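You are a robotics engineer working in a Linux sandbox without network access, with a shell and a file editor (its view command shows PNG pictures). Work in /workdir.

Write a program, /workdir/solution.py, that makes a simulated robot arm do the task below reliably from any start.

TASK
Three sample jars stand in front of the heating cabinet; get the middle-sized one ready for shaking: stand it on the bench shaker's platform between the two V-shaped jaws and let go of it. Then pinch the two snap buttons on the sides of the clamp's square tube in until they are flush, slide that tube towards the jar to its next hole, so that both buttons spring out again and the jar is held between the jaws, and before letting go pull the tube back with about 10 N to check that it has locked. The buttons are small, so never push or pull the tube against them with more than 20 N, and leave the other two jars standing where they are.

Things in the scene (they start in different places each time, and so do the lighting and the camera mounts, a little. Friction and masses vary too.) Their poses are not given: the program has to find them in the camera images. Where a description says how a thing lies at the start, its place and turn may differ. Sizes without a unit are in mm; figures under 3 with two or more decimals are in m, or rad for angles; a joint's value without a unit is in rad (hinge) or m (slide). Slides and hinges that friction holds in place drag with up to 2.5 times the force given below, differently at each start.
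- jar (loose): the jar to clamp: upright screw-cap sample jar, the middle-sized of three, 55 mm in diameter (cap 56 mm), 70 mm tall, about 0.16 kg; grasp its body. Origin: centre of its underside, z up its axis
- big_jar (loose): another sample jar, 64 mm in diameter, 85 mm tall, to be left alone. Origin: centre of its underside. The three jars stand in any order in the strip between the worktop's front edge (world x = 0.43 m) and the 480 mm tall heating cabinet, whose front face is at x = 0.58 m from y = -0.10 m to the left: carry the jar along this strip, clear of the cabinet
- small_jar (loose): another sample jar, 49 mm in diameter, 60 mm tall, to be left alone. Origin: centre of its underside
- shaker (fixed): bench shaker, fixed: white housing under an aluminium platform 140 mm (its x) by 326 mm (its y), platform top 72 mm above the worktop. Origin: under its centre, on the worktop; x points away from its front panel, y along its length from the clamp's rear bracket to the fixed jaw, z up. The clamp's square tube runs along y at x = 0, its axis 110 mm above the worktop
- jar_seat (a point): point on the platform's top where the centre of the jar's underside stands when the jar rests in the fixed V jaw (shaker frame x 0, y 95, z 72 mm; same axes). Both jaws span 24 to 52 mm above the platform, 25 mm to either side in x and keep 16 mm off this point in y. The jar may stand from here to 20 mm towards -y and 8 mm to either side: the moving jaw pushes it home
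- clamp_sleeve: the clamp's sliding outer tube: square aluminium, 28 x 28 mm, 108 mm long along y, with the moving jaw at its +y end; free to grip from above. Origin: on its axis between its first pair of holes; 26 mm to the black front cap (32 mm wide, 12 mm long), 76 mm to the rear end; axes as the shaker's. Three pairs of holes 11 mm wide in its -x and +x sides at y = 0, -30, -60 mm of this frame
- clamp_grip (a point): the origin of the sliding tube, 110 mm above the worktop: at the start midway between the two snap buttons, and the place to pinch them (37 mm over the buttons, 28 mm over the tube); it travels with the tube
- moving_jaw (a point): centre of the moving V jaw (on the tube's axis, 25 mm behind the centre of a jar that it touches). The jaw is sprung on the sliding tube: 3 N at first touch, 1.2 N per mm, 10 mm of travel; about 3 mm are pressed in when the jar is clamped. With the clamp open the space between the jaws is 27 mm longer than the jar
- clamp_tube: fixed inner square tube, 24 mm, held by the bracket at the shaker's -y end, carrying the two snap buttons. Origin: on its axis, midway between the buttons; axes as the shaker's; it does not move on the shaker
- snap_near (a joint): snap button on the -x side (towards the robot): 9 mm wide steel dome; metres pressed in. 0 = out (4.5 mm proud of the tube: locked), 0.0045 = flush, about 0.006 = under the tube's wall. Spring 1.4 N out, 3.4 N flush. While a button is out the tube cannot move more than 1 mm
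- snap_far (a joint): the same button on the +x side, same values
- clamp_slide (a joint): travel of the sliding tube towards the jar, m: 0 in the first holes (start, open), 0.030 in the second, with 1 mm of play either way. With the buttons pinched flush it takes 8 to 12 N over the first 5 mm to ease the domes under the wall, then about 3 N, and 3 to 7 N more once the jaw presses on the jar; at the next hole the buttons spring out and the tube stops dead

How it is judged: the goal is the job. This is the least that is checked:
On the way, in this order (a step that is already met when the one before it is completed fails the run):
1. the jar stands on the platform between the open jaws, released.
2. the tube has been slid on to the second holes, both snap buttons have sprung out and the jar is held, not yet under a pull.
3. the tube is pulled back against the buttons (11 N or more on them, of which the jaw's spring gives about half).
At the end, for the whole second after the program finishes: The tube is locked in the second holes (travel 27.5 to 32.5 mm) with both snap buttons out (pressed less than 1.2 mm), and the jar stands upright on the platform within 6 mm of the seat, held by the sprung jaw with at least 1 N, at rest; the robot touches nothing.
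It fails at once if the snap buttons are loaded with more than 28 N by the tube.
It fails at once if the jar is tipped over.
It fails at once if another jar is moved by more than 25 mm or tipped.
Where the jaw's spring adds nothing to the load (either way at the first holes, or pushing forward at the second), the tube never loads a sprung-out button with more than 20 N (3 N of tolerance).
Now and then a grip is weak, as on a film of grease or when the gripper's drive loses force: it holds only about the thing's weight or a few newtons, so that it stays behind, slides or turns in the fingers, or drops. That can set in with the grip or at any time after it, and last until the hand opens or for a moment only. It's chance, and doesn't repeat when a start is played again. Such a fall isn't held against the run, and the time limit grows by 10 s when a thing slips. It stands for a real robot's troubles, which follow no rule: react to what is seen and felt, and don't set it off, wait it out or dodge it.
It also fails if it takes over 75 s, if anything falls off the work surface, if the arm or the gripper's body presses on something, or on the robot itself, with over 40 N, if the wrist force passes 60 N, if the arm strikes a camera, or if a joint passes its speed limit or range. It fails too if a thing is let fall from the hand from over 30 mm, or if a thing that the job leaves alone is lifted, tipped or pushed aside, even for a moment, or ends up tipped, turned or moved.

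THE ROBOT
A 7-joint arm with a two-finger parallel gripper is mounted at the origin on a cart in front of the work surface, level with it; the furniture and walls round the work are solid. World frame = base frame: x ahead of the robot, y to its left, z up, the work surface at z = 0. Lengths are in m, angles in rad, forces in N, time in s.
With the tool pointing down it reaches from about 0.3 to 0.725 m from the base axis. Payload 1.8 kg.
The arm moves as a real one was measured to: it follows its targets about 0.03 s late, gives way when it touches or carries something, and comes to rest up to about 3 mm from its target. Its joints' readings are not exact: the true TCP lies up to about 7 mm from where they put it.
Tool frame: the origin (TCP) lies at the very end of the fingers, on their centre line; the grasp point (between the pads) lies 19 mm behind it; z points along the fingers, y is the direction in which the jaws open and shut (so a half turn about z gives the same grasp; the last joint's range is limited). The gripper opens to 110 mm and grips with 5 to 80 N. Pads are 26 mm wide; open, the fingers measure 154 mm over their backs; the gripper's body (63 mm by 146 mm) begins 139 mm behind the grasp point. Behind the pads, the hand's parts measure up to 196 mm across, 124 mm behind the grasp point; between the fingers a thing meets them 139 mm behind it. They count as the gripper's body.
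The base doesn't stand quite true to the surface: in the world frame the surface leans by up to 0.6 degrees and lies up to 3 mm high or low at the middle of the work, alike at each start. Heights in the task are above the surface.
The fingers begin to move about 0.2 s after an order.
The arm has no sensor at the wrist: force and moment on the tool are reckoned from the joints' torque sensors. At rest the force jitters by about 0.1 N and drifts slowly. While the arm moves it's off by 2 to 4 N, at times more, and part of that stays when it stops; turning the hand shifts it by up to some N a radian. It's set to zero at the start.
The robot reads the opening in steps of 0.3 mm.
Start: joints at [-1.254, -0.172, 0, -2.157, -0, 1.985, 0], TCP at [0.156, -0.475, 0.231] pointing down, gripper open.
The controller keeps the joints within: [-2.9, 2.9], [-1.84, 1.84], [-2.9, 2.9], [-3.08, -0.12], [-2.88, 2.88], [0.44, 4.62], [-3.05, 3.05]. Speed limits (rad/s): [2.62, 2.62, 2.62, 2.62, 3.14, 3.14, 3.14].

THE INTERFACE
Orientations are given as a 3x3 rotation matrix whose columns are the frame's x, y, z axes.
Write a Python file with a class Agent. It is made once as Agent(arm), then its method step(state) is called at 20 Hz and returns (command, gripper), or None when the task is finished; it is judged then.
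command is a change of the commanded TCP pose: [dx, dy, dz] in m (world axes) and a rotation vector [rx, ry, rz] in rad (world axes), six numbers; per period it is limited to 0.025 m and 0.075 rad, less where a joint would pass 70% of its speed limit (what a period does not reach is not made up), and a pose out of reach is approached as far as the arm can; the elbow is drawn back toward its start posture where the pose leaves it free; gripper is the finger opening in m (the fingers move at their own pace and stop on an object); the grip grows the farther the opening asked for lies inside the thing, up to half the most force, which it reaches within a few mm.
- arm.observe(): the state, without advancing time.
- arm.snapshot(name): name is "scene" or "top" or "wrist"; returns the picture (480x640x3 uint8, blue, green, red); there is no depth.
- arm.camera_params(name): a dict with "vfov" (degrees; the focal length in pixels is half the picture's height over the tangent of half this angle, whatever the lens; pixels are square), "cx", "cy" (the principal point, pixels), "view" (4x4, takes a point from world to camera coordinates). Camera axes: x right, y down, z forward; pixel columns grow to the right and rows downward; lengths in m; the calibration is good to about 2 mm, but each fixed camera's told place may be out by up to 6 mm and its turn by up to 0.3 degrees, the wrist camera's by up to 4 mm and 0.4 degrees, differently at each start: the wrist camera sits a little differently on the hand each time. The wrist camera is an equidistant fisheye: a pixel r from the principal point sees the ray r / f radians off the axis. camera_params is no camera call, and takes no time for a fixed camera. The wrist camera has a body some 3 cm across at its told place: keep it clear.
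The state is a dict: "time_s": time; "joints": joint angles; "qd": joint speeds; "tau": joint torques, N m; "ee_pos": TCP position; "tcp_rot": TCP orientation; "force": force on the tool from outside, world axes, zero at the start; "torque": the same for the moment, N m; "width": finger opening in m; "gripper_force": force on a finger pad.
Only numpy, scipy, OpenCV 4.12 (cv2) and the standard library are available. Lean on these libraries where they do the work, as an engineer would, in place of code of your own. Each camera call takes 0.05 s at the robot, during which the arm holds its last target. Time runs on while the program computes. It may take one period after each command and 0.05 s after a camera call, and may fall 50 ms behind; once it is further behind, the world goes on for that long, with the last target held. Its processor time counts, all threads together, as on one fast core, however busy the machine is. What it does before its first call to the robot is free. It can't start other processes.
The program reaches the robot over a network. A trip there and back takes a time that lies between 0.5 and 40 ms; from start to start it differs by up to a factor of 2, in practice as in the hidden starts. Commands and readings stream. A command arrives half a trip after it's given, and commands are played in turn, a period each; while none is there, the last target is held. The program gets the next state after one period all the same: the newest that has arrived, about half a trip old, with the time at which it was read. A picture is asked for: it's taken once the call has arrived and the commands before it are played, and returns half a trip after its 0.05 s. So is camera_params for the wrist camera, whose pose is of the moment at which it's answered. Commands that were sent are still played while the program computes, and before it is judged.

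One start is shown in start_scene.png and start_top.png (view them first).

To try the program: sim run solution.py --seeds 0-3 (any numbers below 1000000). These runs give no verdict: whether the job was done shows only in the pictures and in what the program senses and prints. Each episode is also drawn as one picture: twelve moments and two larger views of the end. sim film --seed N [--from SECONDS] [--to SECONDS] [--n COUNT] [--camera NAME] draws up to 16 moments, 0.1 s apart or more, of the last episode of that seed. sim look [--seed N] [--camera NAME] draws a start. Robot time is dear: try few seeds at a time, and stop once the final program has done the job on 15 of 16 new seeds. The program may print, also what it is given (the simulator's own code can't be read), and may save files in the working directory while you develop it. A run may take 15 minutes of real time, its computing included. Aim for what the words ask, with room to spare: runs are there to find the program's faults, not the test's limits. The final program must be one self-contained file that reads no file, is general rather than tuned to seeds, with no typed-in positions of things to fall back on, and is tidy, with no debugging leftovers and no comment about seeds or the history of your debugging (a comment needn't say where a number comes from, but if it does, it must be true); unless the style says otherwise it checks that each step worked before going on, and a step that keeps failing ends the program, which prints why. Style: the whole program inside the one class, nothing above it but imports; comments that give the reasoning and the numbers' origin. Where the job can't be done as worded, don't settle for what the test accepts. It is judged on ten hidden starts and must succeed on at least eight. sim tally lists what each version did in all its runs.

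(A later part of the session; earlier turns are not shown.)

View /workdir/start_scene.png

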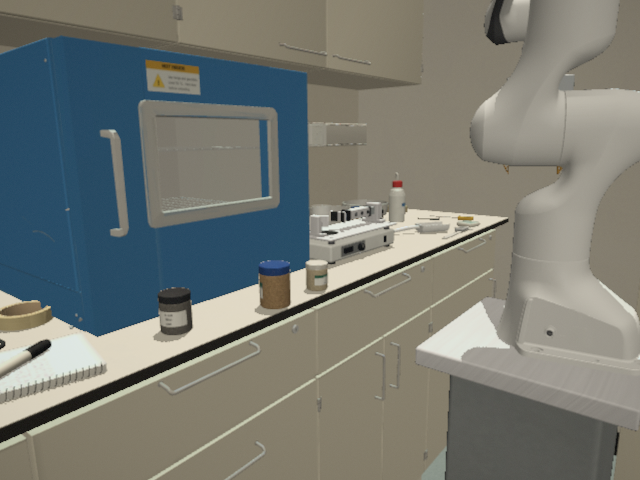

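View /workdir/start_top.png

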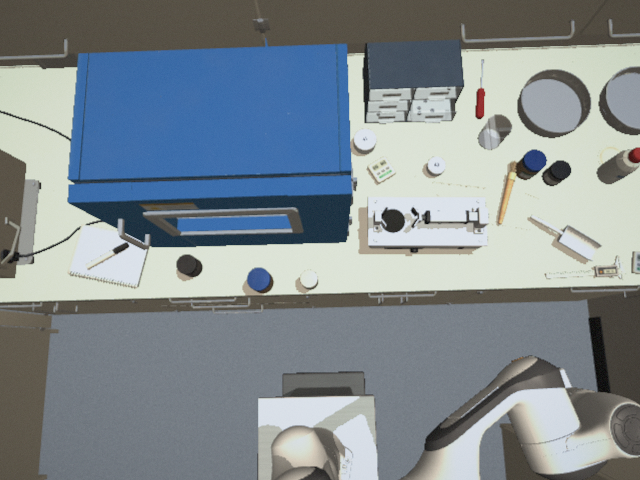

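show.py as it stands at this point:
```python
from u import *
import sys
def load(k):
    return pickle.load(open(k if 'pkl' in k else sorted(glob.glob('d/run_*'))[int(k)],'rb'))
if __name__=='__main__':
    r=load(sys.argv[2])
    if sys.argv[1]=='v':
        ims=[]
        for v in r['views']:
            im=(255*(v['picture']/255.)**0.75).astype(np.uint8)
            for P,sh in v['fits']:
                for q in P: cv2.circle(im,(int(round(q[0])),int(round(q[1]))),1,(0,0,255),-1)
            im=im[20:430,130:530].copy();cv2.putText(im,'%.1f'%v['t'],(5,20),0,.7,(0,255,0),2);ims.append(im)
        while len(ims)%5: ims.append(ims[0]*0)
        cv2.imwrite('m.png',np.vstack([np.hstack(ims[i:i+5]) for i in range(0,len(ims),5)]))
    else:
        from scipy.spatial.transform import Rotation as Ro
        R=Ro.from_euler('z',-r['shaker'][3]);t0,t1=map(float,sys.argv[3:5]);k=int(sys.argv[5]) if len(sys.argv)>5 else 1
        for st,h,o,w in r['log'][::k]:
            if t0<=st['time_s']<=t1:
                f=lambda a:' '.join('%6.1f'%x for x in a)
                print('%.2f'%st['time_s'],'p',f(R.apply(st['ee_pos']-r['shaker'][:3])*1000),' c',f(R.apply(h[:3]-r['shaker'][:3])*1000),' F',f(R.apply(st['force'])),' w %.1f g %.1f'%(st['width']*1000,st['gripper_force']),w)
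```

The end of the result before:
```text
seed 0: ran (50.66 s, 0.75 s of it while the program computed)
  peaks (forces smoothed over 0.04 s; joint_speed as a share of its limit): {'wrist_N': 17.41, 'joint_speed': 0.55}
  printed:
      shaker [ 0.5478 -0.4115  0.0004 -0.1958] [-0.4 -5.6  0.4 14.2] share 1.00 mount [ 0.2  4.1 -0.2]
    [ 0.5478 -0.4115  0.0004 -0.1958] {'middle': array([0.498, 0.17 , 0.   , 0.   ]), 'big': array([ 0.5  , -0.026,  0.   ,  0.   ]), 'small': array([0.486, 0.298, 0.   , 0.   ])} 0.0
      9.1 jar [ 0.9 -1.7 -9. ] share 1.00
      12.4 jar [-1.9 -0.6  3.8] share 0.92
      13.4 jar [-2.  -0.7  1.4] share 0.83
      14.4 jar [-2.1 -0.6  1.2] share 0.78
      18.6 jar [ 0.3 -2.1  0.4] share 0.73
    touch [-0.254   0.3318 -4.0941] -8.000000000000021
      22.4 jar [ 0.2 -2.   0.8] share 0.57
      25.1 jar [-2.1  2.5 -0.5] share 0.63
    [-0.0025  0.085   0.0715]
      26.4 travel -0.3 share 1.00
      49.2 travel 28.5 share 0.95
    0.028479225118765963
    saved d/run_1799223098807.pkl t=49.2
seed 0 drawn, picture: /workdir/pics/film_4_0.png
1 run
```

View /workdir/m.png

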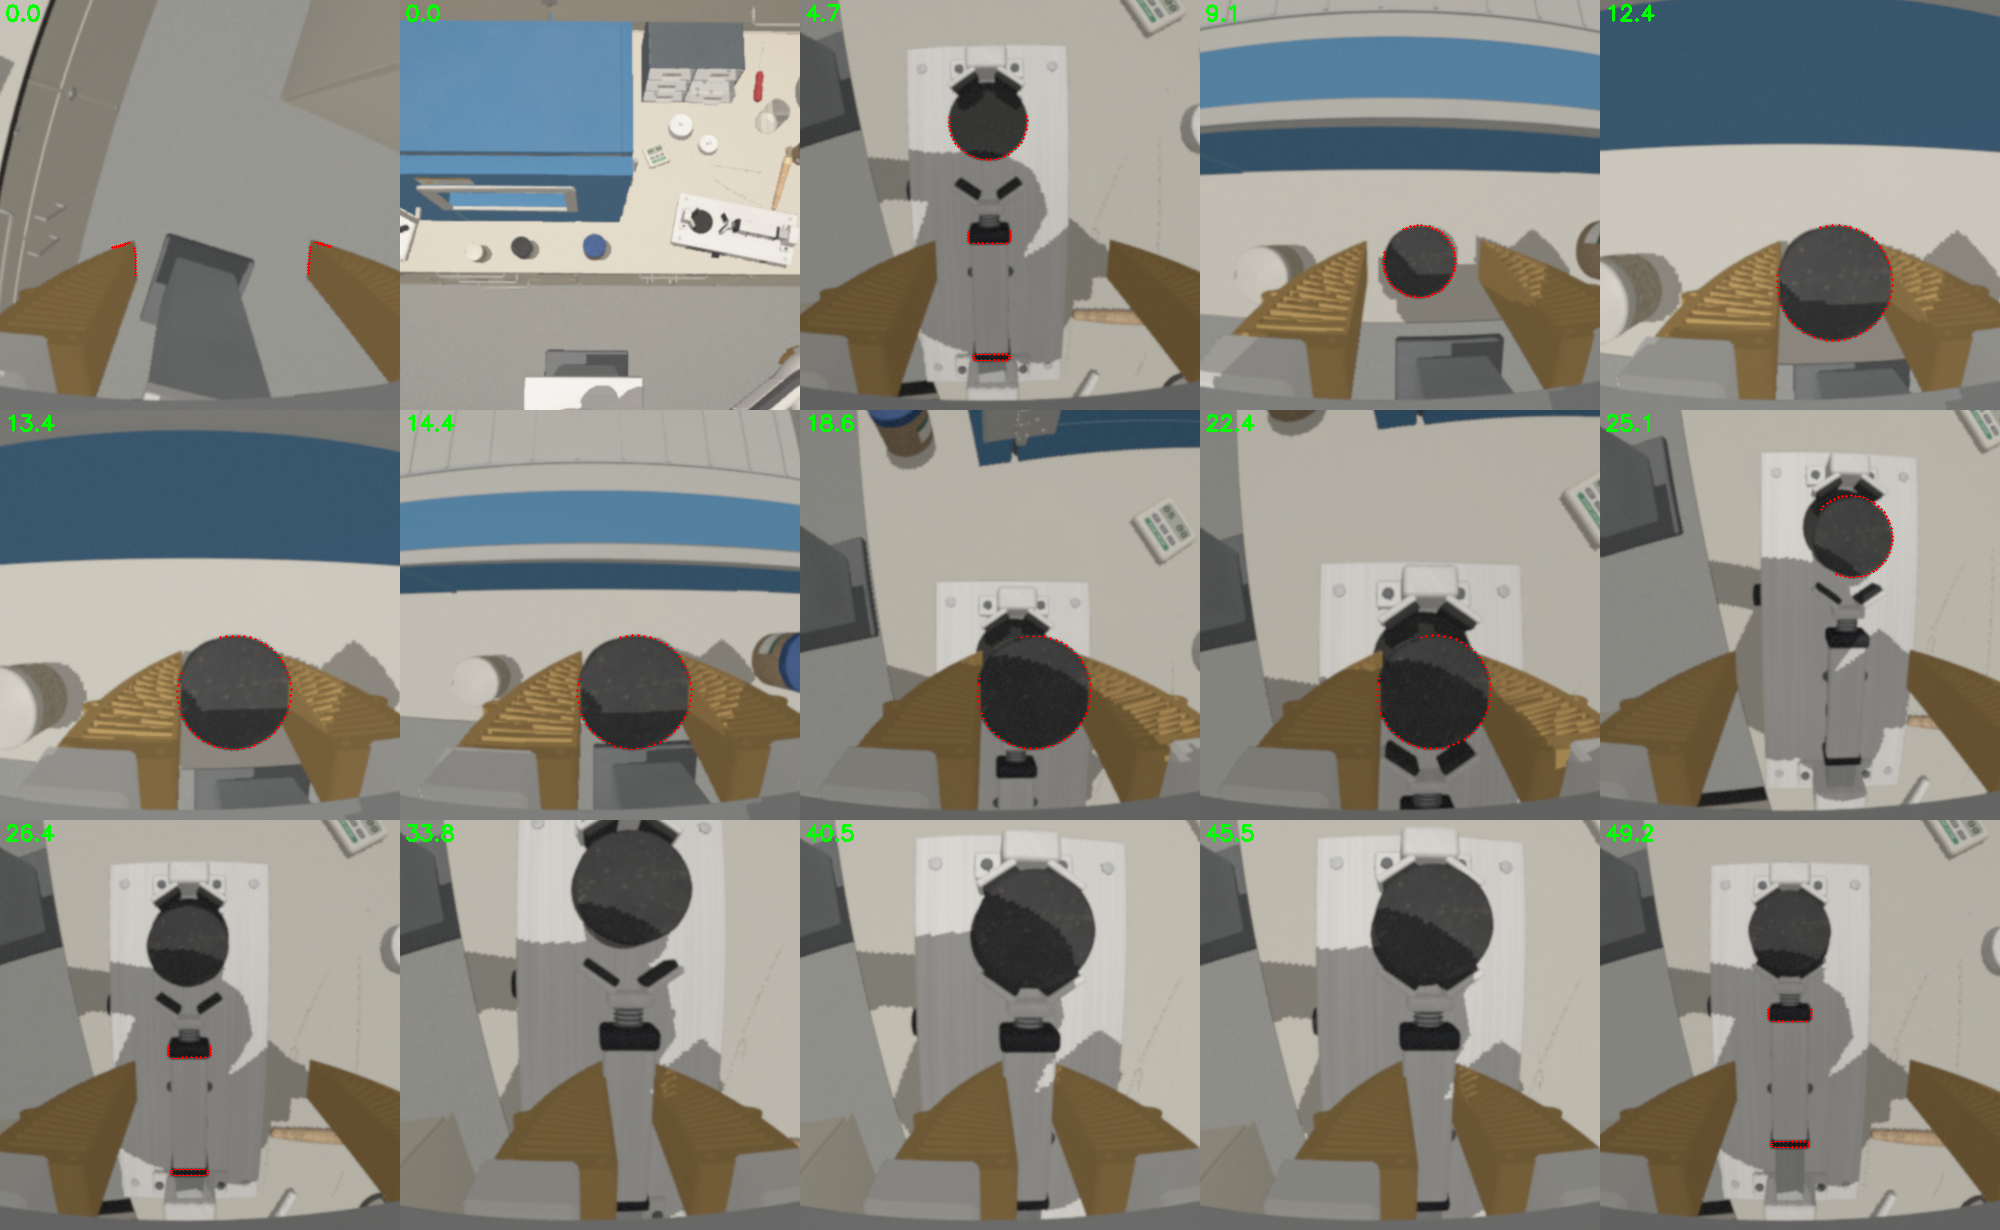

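```bash
cd /workdir; python3 show.py l -1 10.9 13.6 2; echo; python3 show.py l -1 20.3 23.2 2; echo; python3 show.py l -1 28.6 47 2
```

```text
10.91 p -156.9  559.9   49.1  c -155.9  560.1   36.6  F   -6.5   -4.5   -0.7  w 70.8 g 0.0 pick_jar/lower/move:
11.01 p -157.0  560.0   36.6  c -155.9  560.1   25.6  F   -6.9   -5.0   -0.9  w 70.8 g 0.0 pick_jar/lower/move:
11.11 p -157.4  559.8   24.9  c -155.9  560.1   16.8  F   -7.6   -5.5   -1.3  w 70.8 g 0.0 pick_jar/lower/move:
11.21 p -157.5  559.7   15.7  c -155.9  560.1   11.2  F   -7.2   -4.9   -1.1  w 70.8 g 0.0 pick_jar/lower/move:
11.31 p -156.9  559.9   10.0  c -155.9  560.1    8.6  F   -7.5   -4.8   -1.4  w 70.8 g 0.0 pick_jar/lower/move:
11.41 p -156.5  560.0    7.7  c -155.9  560.1    8.2  F   -7.5   -4.7   -1.0  w 70.8 g 0.0 pick_jar/lower/move:
11.51 p -156.2  560.1    7.7  c -155.9  560.1    8.2  F   -7.8   -4.7   -1.0  w 70.8 g 0.0 pick_jar/settle/wait:
11.61 p -155.9  560.2    7.8  c -155.9  560.1    8.2  F   -7.9   -4.5   -0.8  w 70.8 g 0.0 pick_jar/settle/wait:
11.71 p -155.7  560.0    7.7  c -155.9  560.1    8.2  F   -7.4   -4.5   -0.9  w 70.8 g 0.0 pick_jar/set_fingers/wait:
11.81 p -155.7  560.1    7.7  c -155.9  560.1    8.2  F   -7.2   -4.6   -1.2  w 70.8 g 0.0 pick_jar/set_fingers/wait:
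11.91 p -155.7  560.3    7.6  c -155.9  560.1    8.2  F   -6.9   -4.7   -1.2  w 70.8 g 0.0 pick_jar/set_fingers/wait:
12.01 p -155.6  560.4    7.7  c -155.9  560.1    8.2  F   -5.5   -8.0    1.3  w 54.4 g 5.2 pick_jar/set_fingers:
12.11 p -155.5  560.4    7.7  c -155.9  560.1    8.2  F   -7.1   -5.3   -0.9  w 53.0 g 40.0 pick_jar/set_fingers:
12.21 p -155.4  560.4    7.7  c -155.9  560.1    8.2  F   -7.4   -5.2   -1.1  w 52.4 g 41.1 pick_jar/set_fingers:
12.31 p -155.4  560.4    7.6  c -155.9  560.1    8.2  F   -7.7   -5.1   -0.6  w 53.4 g 12.0 pick_jar/set_fingers:
12.41 p -155.3  560.5    7.6  c -155.9  560.1    8.2  F   -8.0   -5.1   -0.7  w 53.7 g 11.7 pick_jar/move:
12.61 p -155.2  560.5    7.7  c -155.9  560.1    8.6  F   -7.5   -4.8   -0.8  w 53.7 g 11.7 pick_jar/move:
12.71 p -155.2  560.6    7.7  c -155.9  560.1    9.8  F   -7.2   -4.8   -1.8  w 53.7 g 11.7 pick_jar/move:
12.81 p -155.2  560.7    8.0  c -155.9  560.1   11.8  F   -6.8   -4.1   -3.2  w 53.7 g 11.7 pick_jar/move:
12.91 p -154.8  561.2    9.6  c -155.9  560.1   14.2  F   -7.3   -5.6   -3.6  w 53.7 g 11.7 pick_jar/move:
13.01 p -154.9  561.0   12.4  c -155.9  560.1   16.6  F   -6.2   -4.9   -4.2  w 52.4 g 40.0 pick_jar/move:
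13.11 p -154.9  561.0   15.2  c -155.9  560.1   18.6  F   -6.9   -4.5   -4.8  w 52.4 g 40.0 pick_jar/move:
13.21 p -155.0  561.0   17.3  c -155.9  560.1   19.8  F   -6.9   -5.2   -5.0  w 52.4 g 40.0 pick_jar/move:
13.31 p -155.1  560.9   18.4  c -155.9  560.1   20.2  F   -7.3   -5.9   -5.4  w 52.4 g 40.0 pick_jar/move:
13.41 p -155.1  560.9   18.7  c -155.9  560.1   20.4  F   -8.0   -5.7   -5.0  w 52.4 g 40.0 carry_jar/rise/move:

20.30 p   -1.4   90.2  118.0  c   -0.7   89.9  108.3  F   -4.2  -12.7   -1.3  w 52.4 g 40.0 carry_jar/lower/move:
20.40 p   -1.4   90.1  108.2  c   -0.7   89.9  101.7  F   -3.8  -13.2   -1.8  w 52.4 g 40.0 carry_jar/lower/move:
20.50 p   -1.3   90.2  101.5  c   -0.7   89.9   98.7  F   -3.4  -13.0   -2.8  w 52.4 g 40.0 carry_jar/lower/move:
20.60 p   -1.1   90.1   98.6  c   -0.7   89.9   98.2  F   -3.6  -12.6   -2.3  w 52.4 g 40.0 carry_jar/lower/move:
20.70 p   -1.0   90.1   98.4  c   -0.7   89.9   97.2  F   -3.5  -12.6   -2.2  w 52.4 g 40.0 carry_jar:
20.80 p   -1.0   90.0   98.4  c   -0.7   89.9   96.2  F   -3.7  -12.6   -1.9  w 52.4 g 40.0 carry_jar:
20.90 p   -1.2   90.0   97.8  c   -0.7   89.9   95.2  F   -4.2  -12.9   -2.2  w 52.4 g 40.0 carry_jar:
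21.00 p   -1.3   90.1   96.6  c   -0.7   89.9   94.2  F   -4.1  -12.8   -1.6  w 52.4 g 40.0 carry_jar:
21.10 p   -1.2   90.2   95.3  c   -0.7   89.9   93.2  F   -4.1  -13.0   -1.7  w 52.4 g 40.0 carry_jar:
21.20 p   -1.2   90.1   94.4  c   -0.7   89.9   92.2  F   -4.4  -12.9   -1.1  w 52.4 g 40.0 carry_jar:
21.30 p   -1.2   90.1   93.5  c   -0.7   89.9   91.2  F   -4.8  -12.4   -1.6  w 52.4 g 40.0 carry_jar:
21.40 p   -1.2   90.1   92.5  c   -0.7   89.9   90.2  F   -3.8  -12.5   -1.0  w 52.4 g 40.0 carry_jar:
21.50 p   -1.2   90.1   91.4  c   -0.7   89.9   89.2  F   -4.0  -12.2   -2.2  w 52.4 g 40.0 carry_jar:
21.60 p   -1.2   90.1   90.4  c   -0.7   89.9   88.2  F   -3.4  -12.8   -2.5  w 52.4 g 40.0 carry_jar:
21.70 p   -1.2   90.1   89.5  c   -0.7   89.9   87.2  F   -3.9  -12.9   -2.6  w 52.4 g 40.0 carry_jar:
21.80 p   -1.2   90.1   88.5  c   -0.7   89.9   86.2  F   -3.4  -12.1   -2.0  w 52.4 g 40.0 carry_jar:
21.90 p   -1.2   90.1   87.5  c   -0.7   89.9   85.2  F   -3.6  -12.9   -1.5  w 52.4 g 40.0 carry_jar:
22.00 p   -1.2   90.1   86.4  c   -0.7   89.9   84.2  F   -4.3  -12.9   -1.6  w 52.4 g 40.0 carry_jar:
22.10 p   -1.2   90.1   85.5  c   -0.7   89.9   83.2  F   -4.3  -13.0   -1.4  w 52.4 g 40.0 carry_jar:
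22.20 p   -1.0   90.1   85.3  c   -0.7   89.9   82.2  F   -4.3  -12.9   -0.4  w 52.4 g 40.0 carry_jar:
22.30 p   -1.0   90.2   85.2  c   -0.7   89.9   81.2  F   -4.6  -12.7    1.1  w 52.4 g 40.0 carry_jar:
22.50 p   -1.0   90.2   85.1  c   -0.7   89.9   81.2  F   -4.6  -12.5    2.2  w 52.4 g 40.0 carry_jar/set_fingers/wait:
22.60 p   -1.0   90.2   85.1  c   -0.7   89.9   81.2  F   -4.8  -12.6    2.3  w 52.4 g 40.0 carry_jar/set_fingers/wait:
22.70 p   -1.0   90.2   85.1  c   -0.7   89.9   81.2  F   -3.9  -12.7   -0.4  w 55.1 g 0.1 carry_jar/set_fingers/wait:
22.80 p   -1.1   90.2   83.5  c   -0.7   89.9   81.2  F   -3.6  -11.6   -0.6  w 76.8 g 0.0 carry_jar/set_fingers:
22.90 p   -1.0   90.2   82.5  c   -0.7   89.9   81.2  F   -4.1  -12.0   -0.6  w 80.6 g 0.0 carry_jar/set_fingers:
23.00 p   -0.8   90.2   82.6  c   -0.7   89.9   81.2  F   -3.9  -12.9   -0.0  w 81.0 g 0.0 carry_jar/set_fingers:
23.10 p   -0.9   90.1   82.6  c   -0.7   89.9   82.2  F   -4.0  -12.9   -0.2  w 81.0 g 0.0 carry_jar/rise/move:
23.20 p   -0.8   90.1   82.8  c   -0.7   89.9   88.0  F   -5.0  -12.6   -0.9  w 81.0 g 0.0 carry_jar/rise/move:

28.60 p   -1.5  -24.6  130.1  c   -0.0  -25.3  118.0  F   -3.8  -12.6    1.8  w 57.9 g 0.0 lower/move:
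28.70 p   -1.3  -24.7  118.5  c   -0.0  -25.3  107.9  F   -4.1  -13.3    1.4  w 57.9 g 0.0 lower/move:
28.80 p   -1.1  -24.8  107.3  c   -0.0  -25.3   99.7  F   -4.1  -13.1    0.4  w 57.9 g 0.0 lower/move:
28.90 p   -1.1  -24.8   99.0  c   -0.0  -25.3   94.8  F   -3.7  -14.4    1.5  w 57.9 g 0.0 lower/move:
29.00 p   -1.0  -24.8   94.1  c   -0.0  -25.3   93.1  F   -3.6  -13.9    0.8  w 57.9 g 0.0 lower/move:
29.10 p   -0.9  -24.9   92.7  c   -0.0  -25.3   93.0  F   -4.0  -14.0    0.6  w 57.9 g 0.0 settle/wait:
29.20 p   -0.8  -24.9   92.8  c   -0.0  -25.3   93.0  F   -3.9  -14.1    1.1  w 57.9 g 0.0 settle/wait:
29.30 p   -0.8  -24.9   92.8  c   -0.0  -25.3   93.0  F   -3.9  -13.9    0.6  w 57.9 g 0.0 settle/wait:
29.40 p   -0.8  -24.9   92.8  c   -0.0  -26.1   93.0  F   -4.0  -14.1    0.7  w 57.9 g 0.0 :free
29.50 p   -0.8  -25.2   92.8  c    0.0  -26.9   93.0  F   -4.0  -13.7    0.8  w 57.9 g 0.0 :free
29.60 p   -1.0  -26.1   93.1  c    0.0  -27.7   93.0  F   -4.5  -13.4   -0.4  w 57.9 g 0.0 :free
29.70 p   -1.2  -27.1   93.4  c    0.0  -28.5   93.0  F   -3.1  -12.8   -1.1  w 57.9 g 0.0 :free
29.80 p   -1.1  -27.9   93.4  c    0.0  -29.3   93.0  F   -4.0  -11.8   -0.2  w 57.9 g 0.0 :free
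29.90 p   -0.8  -28.5   93.2  c    0.0  -28.5   93.0  F   -4.6  -11.6   -0.5  w 57.9 g 0.0 :free
30.00 p   -0.7  -28.5   93.1  c    0.0  -27.7   93.0  F   -4.5  -12.1   -0.2  w 57.9 g 0.0 :free
30.10 p   -0.3  -27.6   93.1  c    0.0  -26.9   93.0  F   -4.1  -13.5    0.2  w 57.9 g 0.0 :free
30.20 p    0.1  -26.9   93.1  c   -0.0  -26.1   93.0  F   -4.2  -13.1   -0.2  w 57.9 g 0.0 :free
30.30 p    0.1  -26.4   92.9  c   -0.0  -25.3   93.0  F   -3.9  -13.7    0.1  w 57.9 g 0.0 :free
30.40 p    0.2  -25.7   92.6  c   -0.0  -24.5   93.0  F   -3.5  -13.9   -0.4  w 57.9 g 0.0 :free
30.50 p    0.2  -24.7   92.5  c   -0.0  -23.7   93.0  F   -3.2  -14.2   -0.2  w 57.9 g 0.0 :free
30.60 p    0.1  -23.7   92.8  c   -0.0  -22.9   93.0  F   -3.2  -14.6    0.1  w 57.9 g 0.0 :free
30.70 p   -0.1  -22.8   92.9  c   -0.0  -22.1   93.0  F   -3.4  -14.5    0.2  w 57.9 g 0.0 :free
30.80 p   -0.2  -22.0   92.8  c   -0.0  -21.3   93.0  F   -3.8  -14.9    0.2  w 57.9 g 0.0 :free
30.90 p   -0.1  -21.2   92.8  c   -0.0  -21.3   93.0  F   -3.9  -15.2    0.7  w 57.9 g 0.0 :free
31.00 p   -0.1  -20.9   92.8  c   -0.0  -21.3   93.0  F   -4.1  -15.4    0.4  w 57.9 g 0.0 :free
31.10 p   -0.1  -20.9   92.8  c   -0.0  -21.3   93.0  F   -4.3  -15.3    0.5  w 57.9 g 0.0 :free
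31.20 p   -0.1  -20.9   92.8  c   -0.0  -22.1   93.0  F   -4.0  -15.4    0.2  w 57.9 g 0.0 :free
31.30 p   -0.1  -20.9   92.8  c   -0.0  -22.9   93.0  F   -3.9  -15.2    0.2  w 57.9 g 0.0 :free
31.40 p   -0.3  -21.5   92.8  c   -0.0  -23.7   93.0  F   -3.5  -14.3   -0.1  w 57.9 g 0.0 :free
31.50 p   -0.7  -22.4   92.9  c   -0.0  -24.5   93.0  F   -3.8  -14.1   -0.3  w 57.9 g 0.0 :free
31.60 p   -0.8  -23.1   93.1  c   -0.0  -25.3   93.0  F   -4.1  -13.6   -0.4  w 57.9 g 0.0 :free
31.70 p   -0.7  -23.7   93.4  c   -0.0  -26.1   93.0  F   -3.6  -12.9   -0.4  w 57.9 g 0.0 :free
31.80 p   -0.6  -24.5   93.5  c    0.0  -26.9   93.0  F   -3.9  -13.2    0.2  w 57.9 g 0.0 :free
31.90 p   -0.5  -25.4   93.2  c    0.0  -27.7   93.0  F   -3.2  -12.9   -0.4  w 57.9 g 0.0 :free
32.00 p   -0.4  -26.4   93.1  c    0.0  -28.5   93.0  F   -3.5  -11.9   -0.4  w 57.9 g 0.0 :free
32.10 p   -0.2  -27.2   93.2  c    0.0  -29.3   93.0  F   -3.6  -12.0   -0.4  w 57.9 g 0.0 :free
32.20 p   -0.2  -28.0   93.2  c    0.0  -29.3   93.0  F   -4.0  -12.2   -0.3  w 57.9 g 0.0 :free
32.30 p   -0.3  -28.3   93.1  c    0.0  -29.3   93.0  F   -3.9  -12.2   -0.0  w 57.9 g 0.0 :free
32.40 p   -0.3  -28.3   93.1  c    0.0  -29.3   93.0  F   -4.3  -11.8   -0.2  w 57.9 g 0.0 :free
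32.50 p   -0.3  -28.3   93.1  c    0.0  -28.5   93.0  F   -4.4  -11.8   -0.2  w 57.9 g 0.0 :free
32.60 p   -0.3  -28.3   93.1  c    0.0  -27.7   93.0  F   -4.2  -12.5   -0.1  w 57.9 g 0.0 :free
32.70 p   -0.0  -27.8   93.1  c    0.0  -26.9   93.0  F   -4.1  -12.6    0.1  w 57.9 g 0.0 :free
32.80 p    0.3  -26.9   93.1  c   -0.0  -26.1   93.0  F   -4.8  -13.6    0.3  w 57.9 g 0.0 :free
32.90 p    0.4  -26.2   92.8  c   -0.0  -25.3   93.0  F   -5.7  -13.9    0.6  w 57.9 g 0.0 :free
33.00 p    0.4  -25.6   92.5  c   -0.0  -25.3   93.0  F   -4.9  -14.0    1.1  w 57.9 g 0.0 wait:free
33.10 p    0.4  -25.3   92.5  c   -0.0  -25.3   93.0  F   -5.0  -13.9    1.0  w 57.9 g 0.0 wait:free
33.20 p    0.4  -25.3   92.7  c   -0.0  -25.3   93.0  F   -4.7  -14.0    0.8  w 57.9 g 0.0 wait:free
33.30 p    0.4  -25.3   92.7  c   -0.0  -25.3   93.0  F   -4.4  -13.8    0.4  w 57.9 g 0.0 set_fingers/wait:pinch
33.40 p    0.4  -25.3   92.7  c   -0.0  -25.3   93.0  F   -4.3  -13.6    0.5  w 57.9 g 0.0 set_fingers/wait:pinch
33.50 p    0.4  -25.3   92.7  c   -0.0  -25.3   93.0  F   -4.3  -13.7    0.7  w 55.1 g 0.0 set_fingers/wait:pinch
33.60 p   -0.1  -25.2   92.6  c   -0.0  -25.3   93.0  F   -7.7  -13.9    1.6  w 26.2 g 41.2 set_fingers:pinch
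33.70 p   -0.3  -25.2   92.6  c   -0.0  -25.3   93.0  F   -3.4  -14.0   -0.1  w 26.2 g 40.0 set_fingers:pinch
33.90 p   -0.3  -25.2   92.6  c   -0.0  -24.5   93.0  F   -3.4  -14.1   -0.4  w 26.2 g 40.0 :push
34.00 p   -0.3  -25.1   92.6  c   -0.0  -23.7   93.0  F   -3.5  -15.0   -0.5  w 26.2 g 40.0 :push
34.10 p   -0.3  -25.1   92.6  c   -0.0  -22.9   93.0  F   -3.8  -15.9   -0.8  w 26.2 g 40.0 :push
34.20 p   -0.3  -24.9   92.6  c   -0.0  -22.1   93.0  F   -3.7  -16.5   -0.9  w 26.2 g 40.0 :push
34.30 p   -0.2  -24.8   92.6  c   -0.0  -21.3   93.0  F   -3.6  -17.4   -0.8  w 26.2 g 40.0 :push
34.40 p   -0.2  -24.6   92.6  c   -0.0  -20.5   93.0  F   -3.0  -18.3   -1.4  w 26.2 g 40.0 :push
34.50 p   -0.2  -24.5   92.6  c   -0.0  -19.7   93.0  F   -3.2  -19.2   -0.7  w 26.2 g 40.0 :push
34.60 p   -0.2  -24.4   92.6  c   -0.0  -18.9   93.0  F   -3.2  -19.6   -0.8  w 26.2 g 40.0 :push
34.70 p   -0.2  -24.2   92.6  c   -0.0  -18.1   93.0  F   -3.4  -20.0   -0.4  w 26.2 g 40.0 :push
34.80 p   -0.2  -24.0   92.6  c   -0.0  -17.3   93.0  F   -3.3  -21.0   -0.7  w 26.2 g 40.0 :push
34.90 p   -0.2  -23.8   92.6  c   -0.0  -16.5   93.0  F   -3.3  -22.0   -1.1  w 26.2 g 40.0 :push
35.00 p   -0.2  -23.6   92.6  c   -0.0  -15.7   93.0  F   -3.0  -22.0   -1.6  w 26.2 g 40.0 :push
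35.10 p   -0.2  -23.3   92.6  c   -0.0  -14.9   93.0  F   -2.7  -22.3   -1.7  w 26.2 g 40.0 :push
35.20 p   -0.2  -23.0   92.6  c   -0.0  -14.1   93.0  F   -3.4  -23.2   -2.2  w 26.2 g 40.0 :push
35.30 p   -0.2  -22.8   92.6  c   -0.0  -13.3   93.0  F   -3.5  -24.2   -2.2  w 26.2 g 40.0 :push
35.40 p   -0.2  -22.7   92.6  c   -0.0  -12.5   93.0  F   -3.1  -25.2   -2.5  w 26.2 g 40.0 :push
35.50 p   -0.2  -22.5   92.6  c   -0.0  -11.7   93.0  F   -3.1  -25.8   -2.2  w 26.2 g 40.0 :push
35.60 p   -0.2  -22.1   92.6  c   -0.0  -10.9   93.0  F   -3.5  -26.5   -2.3  w 26.2 g 40.0 :push
35.70 p   -0.1  -20.8   92.6  c   -0.0  -10.1   93.0  F   -4.5  -23.7   -1.0  w 25.8 g 40.0 :push
35.80 p   -0.2  -16.0   92.5  c   -0.0   -9.3   93.0  F   -5.9  -19.7   -0.8  w 25.8 g 40.0 :push
35.90 p   -0.2  -11.9   92.5  c   -0.0   -8.5   93.0  F   -4.8  -17.8   -0.2  w 25.8 g 40.0 :push
36.00 p   -0.2  -11.3   92.5  c   -0.0   -7.7   93.0  F   -4.5  -18.3    0.3  w 25.8 g 40.0 :push
36.10 p   -0.3  -11.2   92.5  c   -0.0   -6.9   93.0  F   -3.5  -18.6   -0.2  w 25.8 g 40.0 :push
36.20 p   -0.3  -10.7   92.5  c   -0.0   -6.1   93.0  F   -2.9  -18.5   -0.3  w 25.8 g 40.0 :push
36.30 p   -0.3   -9.7   92.5  c   -0.0   -5.3   93.0  F   -3.7  -17.9   -1.6  w 25.8 g 40.0 :push
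36.40 p   -0.3   -8.8   92.5  c   -0.0   -4.5   93.0  F   -3.9  -18.7   -1.7  w 25.8 g 40.0 :push
36.50 p   -0.3   -8.1   92.5  c   -0.0   -3.7   93.0  F   -4.3  -18.2   -1.8  w 25.8 g 40.0 :push
36.60 p   -0.3   -7.4   92.5  c   -0.0   -2.9   93.0  F   -4.2  -18.4   -1.1  w 25.8 g 40.0 :push
36.70 p   -0.3   -6.5   92.5  c   -0.0   -2.1   93.0  F   -4.6  -18.5   -1.0  w 25.8 g 40.0 :push
36.80 p   -0.2   -5.7   92.5  c   -0.0   -1.3   93.0  F   -4.2  -18.8   -1.2  w 25.8 g 40.0 :push
36.90 p   -0.3   -4.9   92.5  c   -0.0   -0.5   93.0  F   -3.3  -18.2   -1.0  w 25.8 g 40.0 :push
37.00 p   -0.2   -4.1   92.5  c   -0.0    0.3   93.0  F   -3.5  -18.4   -1.6  w 25.8 g 40.0 :push
37.10 p   -0.3   -3.3   92.4  c   -0.0    1.1   93.0  F   -3.3  -18.7   -1.3  w 25.8 g 40.0 :push
37.20 p   -0.2   -2.5   92.4  c   -0.0    1.9   93.0  F   -3.1  -19.6   -1.0  w 25.8 g 40.0 :push
37.30 p   -0.2   -1.7   92.4  c   -0.0    2.7   93.0  F   -3.5  -19.5   -1.1  w 25.8 g 40.0 :push
37.40 p   -0.2   -0.8   92.4  c   -0.0    3.5   93.0  F   -3.2  -18.6   -0.8  w 25.8 g 40.0 :push
37.50 p   -0.2    1.3   92.4  c   -0.0    4.3   93.0  F   -4.1  -16.5   -0.4  w 25.8 g 40.0 :push
37.60 p   -0.2    3.9   92.4  c   -0.0    5.1   93.0  F   -4.5  -18.5   -2.4  w 25.8 g 40.0 :push
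37.70 p   -0.2    3.9   92.4  c   -0.0    5.9   93.0  F   -4.0  -17.6   -1.8  w 25.8 g 40.0 :push
37.80 p   -0.2    4.0   92.4  c   -0.0    6.7   93.0  F   -4.1  -18.4   -1.7  w 25.8 g 40.0 :push
37.90 p   -0.2    4.1   92.4  c   -0.0    7.5   93.0  F   -4.2  -19.7   -1.5  w 25.8 g 40.0 :push
38.00 p   -0.2    4.1   92.4  c   -0.0    8.3   93.0  F   -4.0  -20.2   -1.9  w 25.8 g 40.0 :push
38.10 p   -0.2    4.2   92.4  c   -0.0    9.1   93.0  F   -4.0  -21.0   -1.8  w 25.8 g 40.0 :push
38.20 p   -0.2    4.3   92.4  c   -0.0    9.9   93.0  F   -3.5  -22.3   -2.0  w 25.8 g 40.0 :push
38.30 p   -0.2    4.3   92.4  c   -0.0   10.7   93.0  F   -3.0  -22.7   -2.5  w 25.8 g 40.0 :push
38.40 p   -0.1    4.4   92.4  c   -0.0   11.5   93.0  F   -3.0  -23.6   -2.1  w 25.8 g 40.0 :push
38.50 p   -0.1    4.8   92.4  c   -0.0   12.3   93.0  F   -3.0  -23.4   -2.4  w 25.8 g 40.0 :push
38.60 p   -0.1    5.2   92.4  c   -0.0   13.1   93.0  F   -3.4  -23.8   -2.7  w 25.8 g 40.0 :push
38.70 p   -0.1    5.5   92.4  c   -0.0   13.9   93.0  F   -3.2  -23.8   -2.7  w 25.8 g 40.0 :push
38.80 p   -0.1    5.9   92.4  c   -0.0   14.7   93.0  F   -3.1  -24.4   -2.9  w 25.8 g 40.0 :push
38.90 p   -0.1    6.3   92.4  c   -0.0   15.5   93.0  F   -2.8  -24.7   -2.8  w 25.8 g 40.0 :push
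39.00 p   -0.1    6.4   92.4  c   -0.0   16.3   93.0  F   -3.1  -25.1   -2.9  w 25.8 g 40.0 :push
39.10 p   -0.1    6.4   92.3  c   -0.0   17.1   93.0  F   -3.3  -25.1   -2.6  w 25.8 g 40.0 :push
39.20 p   -0.1    6.5   92.3  c   -0.0   17.9   93.0  F   -3.3  -25.9   -3.2  w 25.8 g 40.0 :push
39.30 p   -0.1    6.6   92.3  c   -0.0   18.7   93.0  F   -3.3  -26.9   -3.2  w 25.8 g 40.0 :push
39.40 p   -0.1    6.6   92.3  c   -0.0   19.5   93.0  F   -3.0  -27.5   -3.1  w 25.8 g 40.0 :push
39.50 p   -0.1    6.7   92.3  c   -0.0   20.3   93.0  F   -3.2  -28.2   -3.2  w 25.8 g 40.0 :push
39.60 p   -0.1    6.7   92.3  c   -0.0   21.1   93.0  F   -3.0  -28.6   -3.1  w 25.8 g 40.0 :push
39.70 p   -0.1    6.8   92.3  c   -0.0   21.9   93.0  F   -3.0  -29.5   -2.9  w 25.8 g 40.0 :push
39.80 p   -0.1    6.8   92.3  c   -0.0   22.7   93.0  F   -2.9  -30.1   -3.0  w 25.8 g 40.0 :push
39.90 p   -0.1    6.9   92.3  c   -0.0   23.5   93.0  F   -2.7  -30.6   -3.2  w 25.8 g 40.0 :push
40.00 p   -0.1    6.9   92.3  c   -0.0   23.5   93.0  F   -2.5  -31.3   -3.4  w 25.8 g 40.0 wait:hold
40.10 p   -0.0    6.9   92.3  c   -0.0   23.5   93.0  F   -2.7  -31.3   -3.6  w 25.8 g 40.0 wait:hold
40.20 p   -0.1    6.9   92.3  c   -0.0   23.5   93.0  F   -2.5  -31.1   -3.6  w 25.8 g 40.0 wait:hold
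40.30 p   -0.1    6.9   92.3  c   -0.0   23.5   93.0  F   -2.7  -31.2   -3.6  w 25.8 g 40.0 wait:hold
40.40 p   -0.1    6.9   92.3  c   -0.0   23.5   93.0  F   -2.5  -31.2   -3.6  w 25.8 g 40.0 wait:hold
40.60 p   -0.1    6.9   92.3  c   -0.0   22.9   93.0  F   -2.7  -30.7   -3.5  w 25.8 g 40.0 :pull
40.70 p   -0.1    6.8   92.3  c   -0.0   22.3   93.0  F   -2.3  -30.4   -3.6  w 25.8 g 40.0 :pull
40.80 p   -0.1    6.8   92.3  c   -0.0   21.7   93.0  F   -2.2  -29.8   -3.6  w 25.8 g 40.0 :pull
40.90 p   -0.1    6.7   92.3  c   -0.0   21.1   93.0  F   -2.0  -29.2   -3.3  w 25.8 g 40.0 :pull
41.00 p   -0.1    6.7   92.3  c   -0.0   20.5   93.0  F   -2.1  -28.5   -3.5  w 25.8 g 40.0 :pull
41.10 p   -0.2    6.6   92.3  c   -0.0   19.9   93.0  F   -1.9  -28.2   -3.6  w 25.8 g 40.0 :pull
41.20 p   -0.1    6.6   92.3  c   -0.0   19.3   93.0  F   -1.5  -27.5   -4.1  w 25.8 g 40.0 :pull
41.30 p   -0.1    6.6   92.4  c   -0.0   18.7   93.0  F   -1.2  -27.2   -4.3  w 25.8 g 40.0 :pull
41.40 p   -0.1    6.5   92.4  c   -0.0   18.1   93.0  F   -1.6  -26.7   -3.8  w 25.8 g 40.0 :pull
41.50 p   -0.1    6.5   92.4  c   -0.0   17.5   93.0  F   -2.1  -25.7   -3.8  w 25.8 g 40.0 :pull
41.60 p   -0.1    6.4   92.4  c   -0.0   16.9   93.0  F   -2.1  -24.9   -3.8  w 25.8 g 40.0 :pull
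41.70 p   -0.1    6.4   92.4  c   -0.0   16.3   93.0  F   -2.4  -24.3   -3.5  w 25.8 g 40.0 :pull
41.80 p   -0.1    6.4   92.4  c   -0.0   15.7   93.0  F   -2.3  -24.2   -3.5  w 25.8 g 40.0 :pull
41.90 p   -0.1    6.3   92.4  c   -0.0   15.1   93.0  F   -2.3  -23.7   -3.5  w 25.8 g 40.0 :pull
42.00 p   -0.1    6.3   92.4  c   -0.0   14.5   93.0  F   -2.3  -23.2   -3.1  w 25.8 g 40.0 :pull
42.10 p   -0.1    6.2   92.4  c   -0.0   13.9   93.0  F   -2.2  -22.8   -3.6  w 25.8 g 40.0 :pull
42.20 p   -0.1    6.2   92.4  c   -0.0   13.3   93.0  F   -2.4  -22.0   -3.8  w 25.8 g 40.0 :pull
42.30 p   -0.1    6.2   92.4  c   -0.0   12.7   93.0  F   -2.4  -22.0   -3.7  w 25.8 g 40.0 :pull
42.40 p   -0.2    6.1   92.4  c   -0.0   12.1   93.0  F   -2.5  -21.4   -3.3  w 25.8 g 40.0 :pull
42.50 p   -0.2    6.1   92.4  c   -0.0   11.5   93.0  F   -2.5  -21.0   -3.1  w 25.8 g 40.0 :pull
42.60 p   -0.2    6.0   92.4  c   -0.0   10.9   93.0  F   -2.5  -20.7   -2.9  w 25.8 g 40.0 :pull
42.70 p   -0.2    5.9   92.4  c   -0.0   10.3   93.0  F   -2.1  -20.0   -3.0  w 25.8 g 40.0 :pull
42.80 p   -0.2    5.6   92.4  c   -0.0    9.7   93.0  F   -2.5  -18.9   -2.6  w 25.8 g 40.0 :pull
42.90 p   -0.2    5.3   92.4  c   -0.0    9.1   93.0  F   -2.5  -18.3   -2.5  w 25.8 g 40.0 :pull
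43.00 p   -0.2    5.0   92.4  c   -0.0    8.5   93.0  F   -2.8  -18.3   -2.3  w 25.8 g 40.0 :pull
43.10 p   -0.2    4.7   92.4  c   -0.0    7.9   93.0  F   -2.8  -18.2   -2.2  w 25.8 g 40.0 :pull
43.20 p   -0.2    4.5   92.4  c    0.0    7.3   93.0  F   -3.0  -17.1   -2.5  w 25.8 g 40.0 :pull
43.30 p   -0.2    4.2   92.4  c    0.0    6.7   93.0  F   -2.7  -16.6   -1.9  w 25.8 g 40.0 :pull
43.40 p   -0.2    4.0   92.4  c    0.0    6.1   93.0  F   -2.8  -15.9   -2.2  w 25.8 g 40.0 :pull
43.50 p   -0.2    4.0   92.4  c    0.0    5.5   93.0  F   -3.1  -15.1   -2.3  w 25.8 g 40.0 :pull
43.60 p   -0.2    3.9   92.4  c    0.0    4.9   93.0  F   -3.6  -14.8   -2.1  w 25.8 g 40.0 :pull
43.70 p   -0.2    3.9   92.4  c    0.0    4.3   93.0  F   -3.8  -14.1   -2.0  w 25.8 g 40.0 :pull
43.80 p   -0.2    3.8   92.4  c    0.0    3.7   93.0  F   -3.9  -13.5   -1.9  w 25.8 g 40.0 :pull
43.90 p   -0.2    3.8   92.4  c    0.0    3.1   93.0  F   -3.8  -13.2   -1.9  w 25.8 g 40.0 :pull
44.00 p   -0.2    3.7   92.4  c    0.0    2.5   93.0  F   -3.4  -12.9   -1.8  w 25.8 g 40.0 :pull
44.10 p   -0.2    3.7   92.4  c    0.0    1.9   93.0  F   -3.5  -12.6   -1.8  w 25.8 g 40.0 :pull
44.20 p   -0.2    3.7   92.4  c    0.0    1.3   93.0  F   -3.7  -11.7   -1.8  w 25.8 g 40.0 :pull
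44.30 p   -0.2    3.6   92.4  c    0.0    0.7   93.0  F   -3.8  -11.4   -1.9  w 25.8 g 40.0 :pull
44.40 p   -0.3    3.6   92.5  c    0.0    0.1   93.0  F   -4.0  -10.9   -1.9  w 25.8 g 40.0 :pull
44.50 p   -0.3    3.5   92.5  c    0.0   -0.5   93.0  F   -3.9  -10.2   -1.9  w 25.8 g 40.0 :pull
44.60 p   -0.3    3.5   92.5  c    0.0   -0.5   93.0  F   -4.2   -9.8   -1.7  w 25.8 g 40.0 wait:hold
44.70 p   -0.3    3.5   92.5  c    0.0   -0.5   93.0  F   -4.5   -9.9   -1.7  w 25.8 g 40.0 wait:hold
44.80 p   -0.3    3.5   92.5  c    0.0   -0.5   93.0  F   -4.4  -10.0   -1.6  w 25.8 g 40.0 wait:hold
44.90 p   -0.3    3.5   92.4  c    0.0   -0.5   93.0  F   -4.5  -10.0   -1.5  w 25.8 g 40.0 wait:hold
45.00 p   -0.3    3.5   92.5  c    0.0   -0.5   93.0  F   -4.1   -9.9   -1.6  w 25.8 g 40.0 wait:hold
45.10 p   -0.3    3.5   92.5  c    0.0   -0.5   93.0  F   -4.2   -9.9   -1.8  w 25.8 g 40.0 wait:hold
45.20 p   -0.3    3.5   92.5  c    0.0   -0.5   93.0  F   -4.1  -10.2   -1.8  w 25.8 g 40.0 wait:hold
45.30 p   -0.3    3.5   92.5  c    0.0   -0.5   93.0  F   -4.2  -10.2   -1.8  w 25.8 g 40.0 wait:hold
45.40 p   -0.3    3.5   92.5  c    0.0   -0.5   93.0  F   -4.2  -10.2   -1.6  w 25.8 g 40.0 wait:hold
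45.50 p   -0.3    3.5   92.5  c    0.0   -0.5   93.0  F   -4.2  -10.3   -1.8  w 25.8 g 40.0 wait:hold
45.70 p   -0.2    3.5   92.5  c    0.0    0.1   93.0  F   -4.2  -10.5   -1.6  w 25.8 g 40.0 :relax
45.80 p   -0.2    3.6   92.5  c    0.0    0.7   93.0  F   -4.6  -11.0   -1.7  w 25.8 g 40.0 :relax
45.90 p   -0.2    3.6   92.5  c    0.0    1.3   93.0  F   -4.6  -11.2   -1.7  w 25.8 g 40.0 :relax
46.00 p   -0.2    3.7   92.5  c    0.0    1.9   93.0  F   -5.0  -11.7   -1.9  w 25.8 g 40.0 :relax
46.10 p   -0.2    3.7   92.5  c    0.0    2.5   93.0  F   -5.3  -12.4   -1.4  w 25.8 g 40.0 :relax
46.20 p   -0.2    3.8   92.4  c    0.0    2.8   93.0  F   -5.2  -13.0   -1.4  w 25.8 g 40.0 set_fingers/wait:open
46.30 p   -0.2    3.8   92.4  c    0.0    2.8   93.0  F   -5.3  -13.0   -1.4  w 25.8 g 40.0 set_fingers/wait:open
46.40 p   -0.2    3.8   92.4  c    0.0    2.8   93.0  F   -5.3  -13.0   -1.2  w 25.8 g 40.0 set_fingers/wait:open
46.50 p   -0.1    3.7   92.5  c    0.0    2.8   93.0  F   -4.6  -13.9   -1.0  w 42.9 g 0.0 set_fingers:open
46.60 p   -0.1    3.8   92.6  c    0.0    2.8   93.0  F   -4.1  -13.8   -0.8  w 57.9 g 0.0 set_fingers:open
46.70 p   -0.1    3.8   92.6  c    0.0    2.8   93.0  F   -4.0  -13.6   -0.8  w 59.7 g 0.0 set_fingers:open
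46.80 p   -0.1    3.8   92.6  c    0.0    2.8   93.0  F   -4.0  -13.6   -0.9  w 60.0 g 0.0 set_fingers:open
46.90 p   -0.1    3.8   92.6  c    0.0    2.8   93.0  F   -3.9  -13.8   -0.9  w 60.0 g 0.0 wait:open
47.00 p   -0.1    3.8   92.6  c    0.0    2.8   93.0  F   -4.0  -13.5   -0.7  w 60.0 g 0.0 wait:open
```

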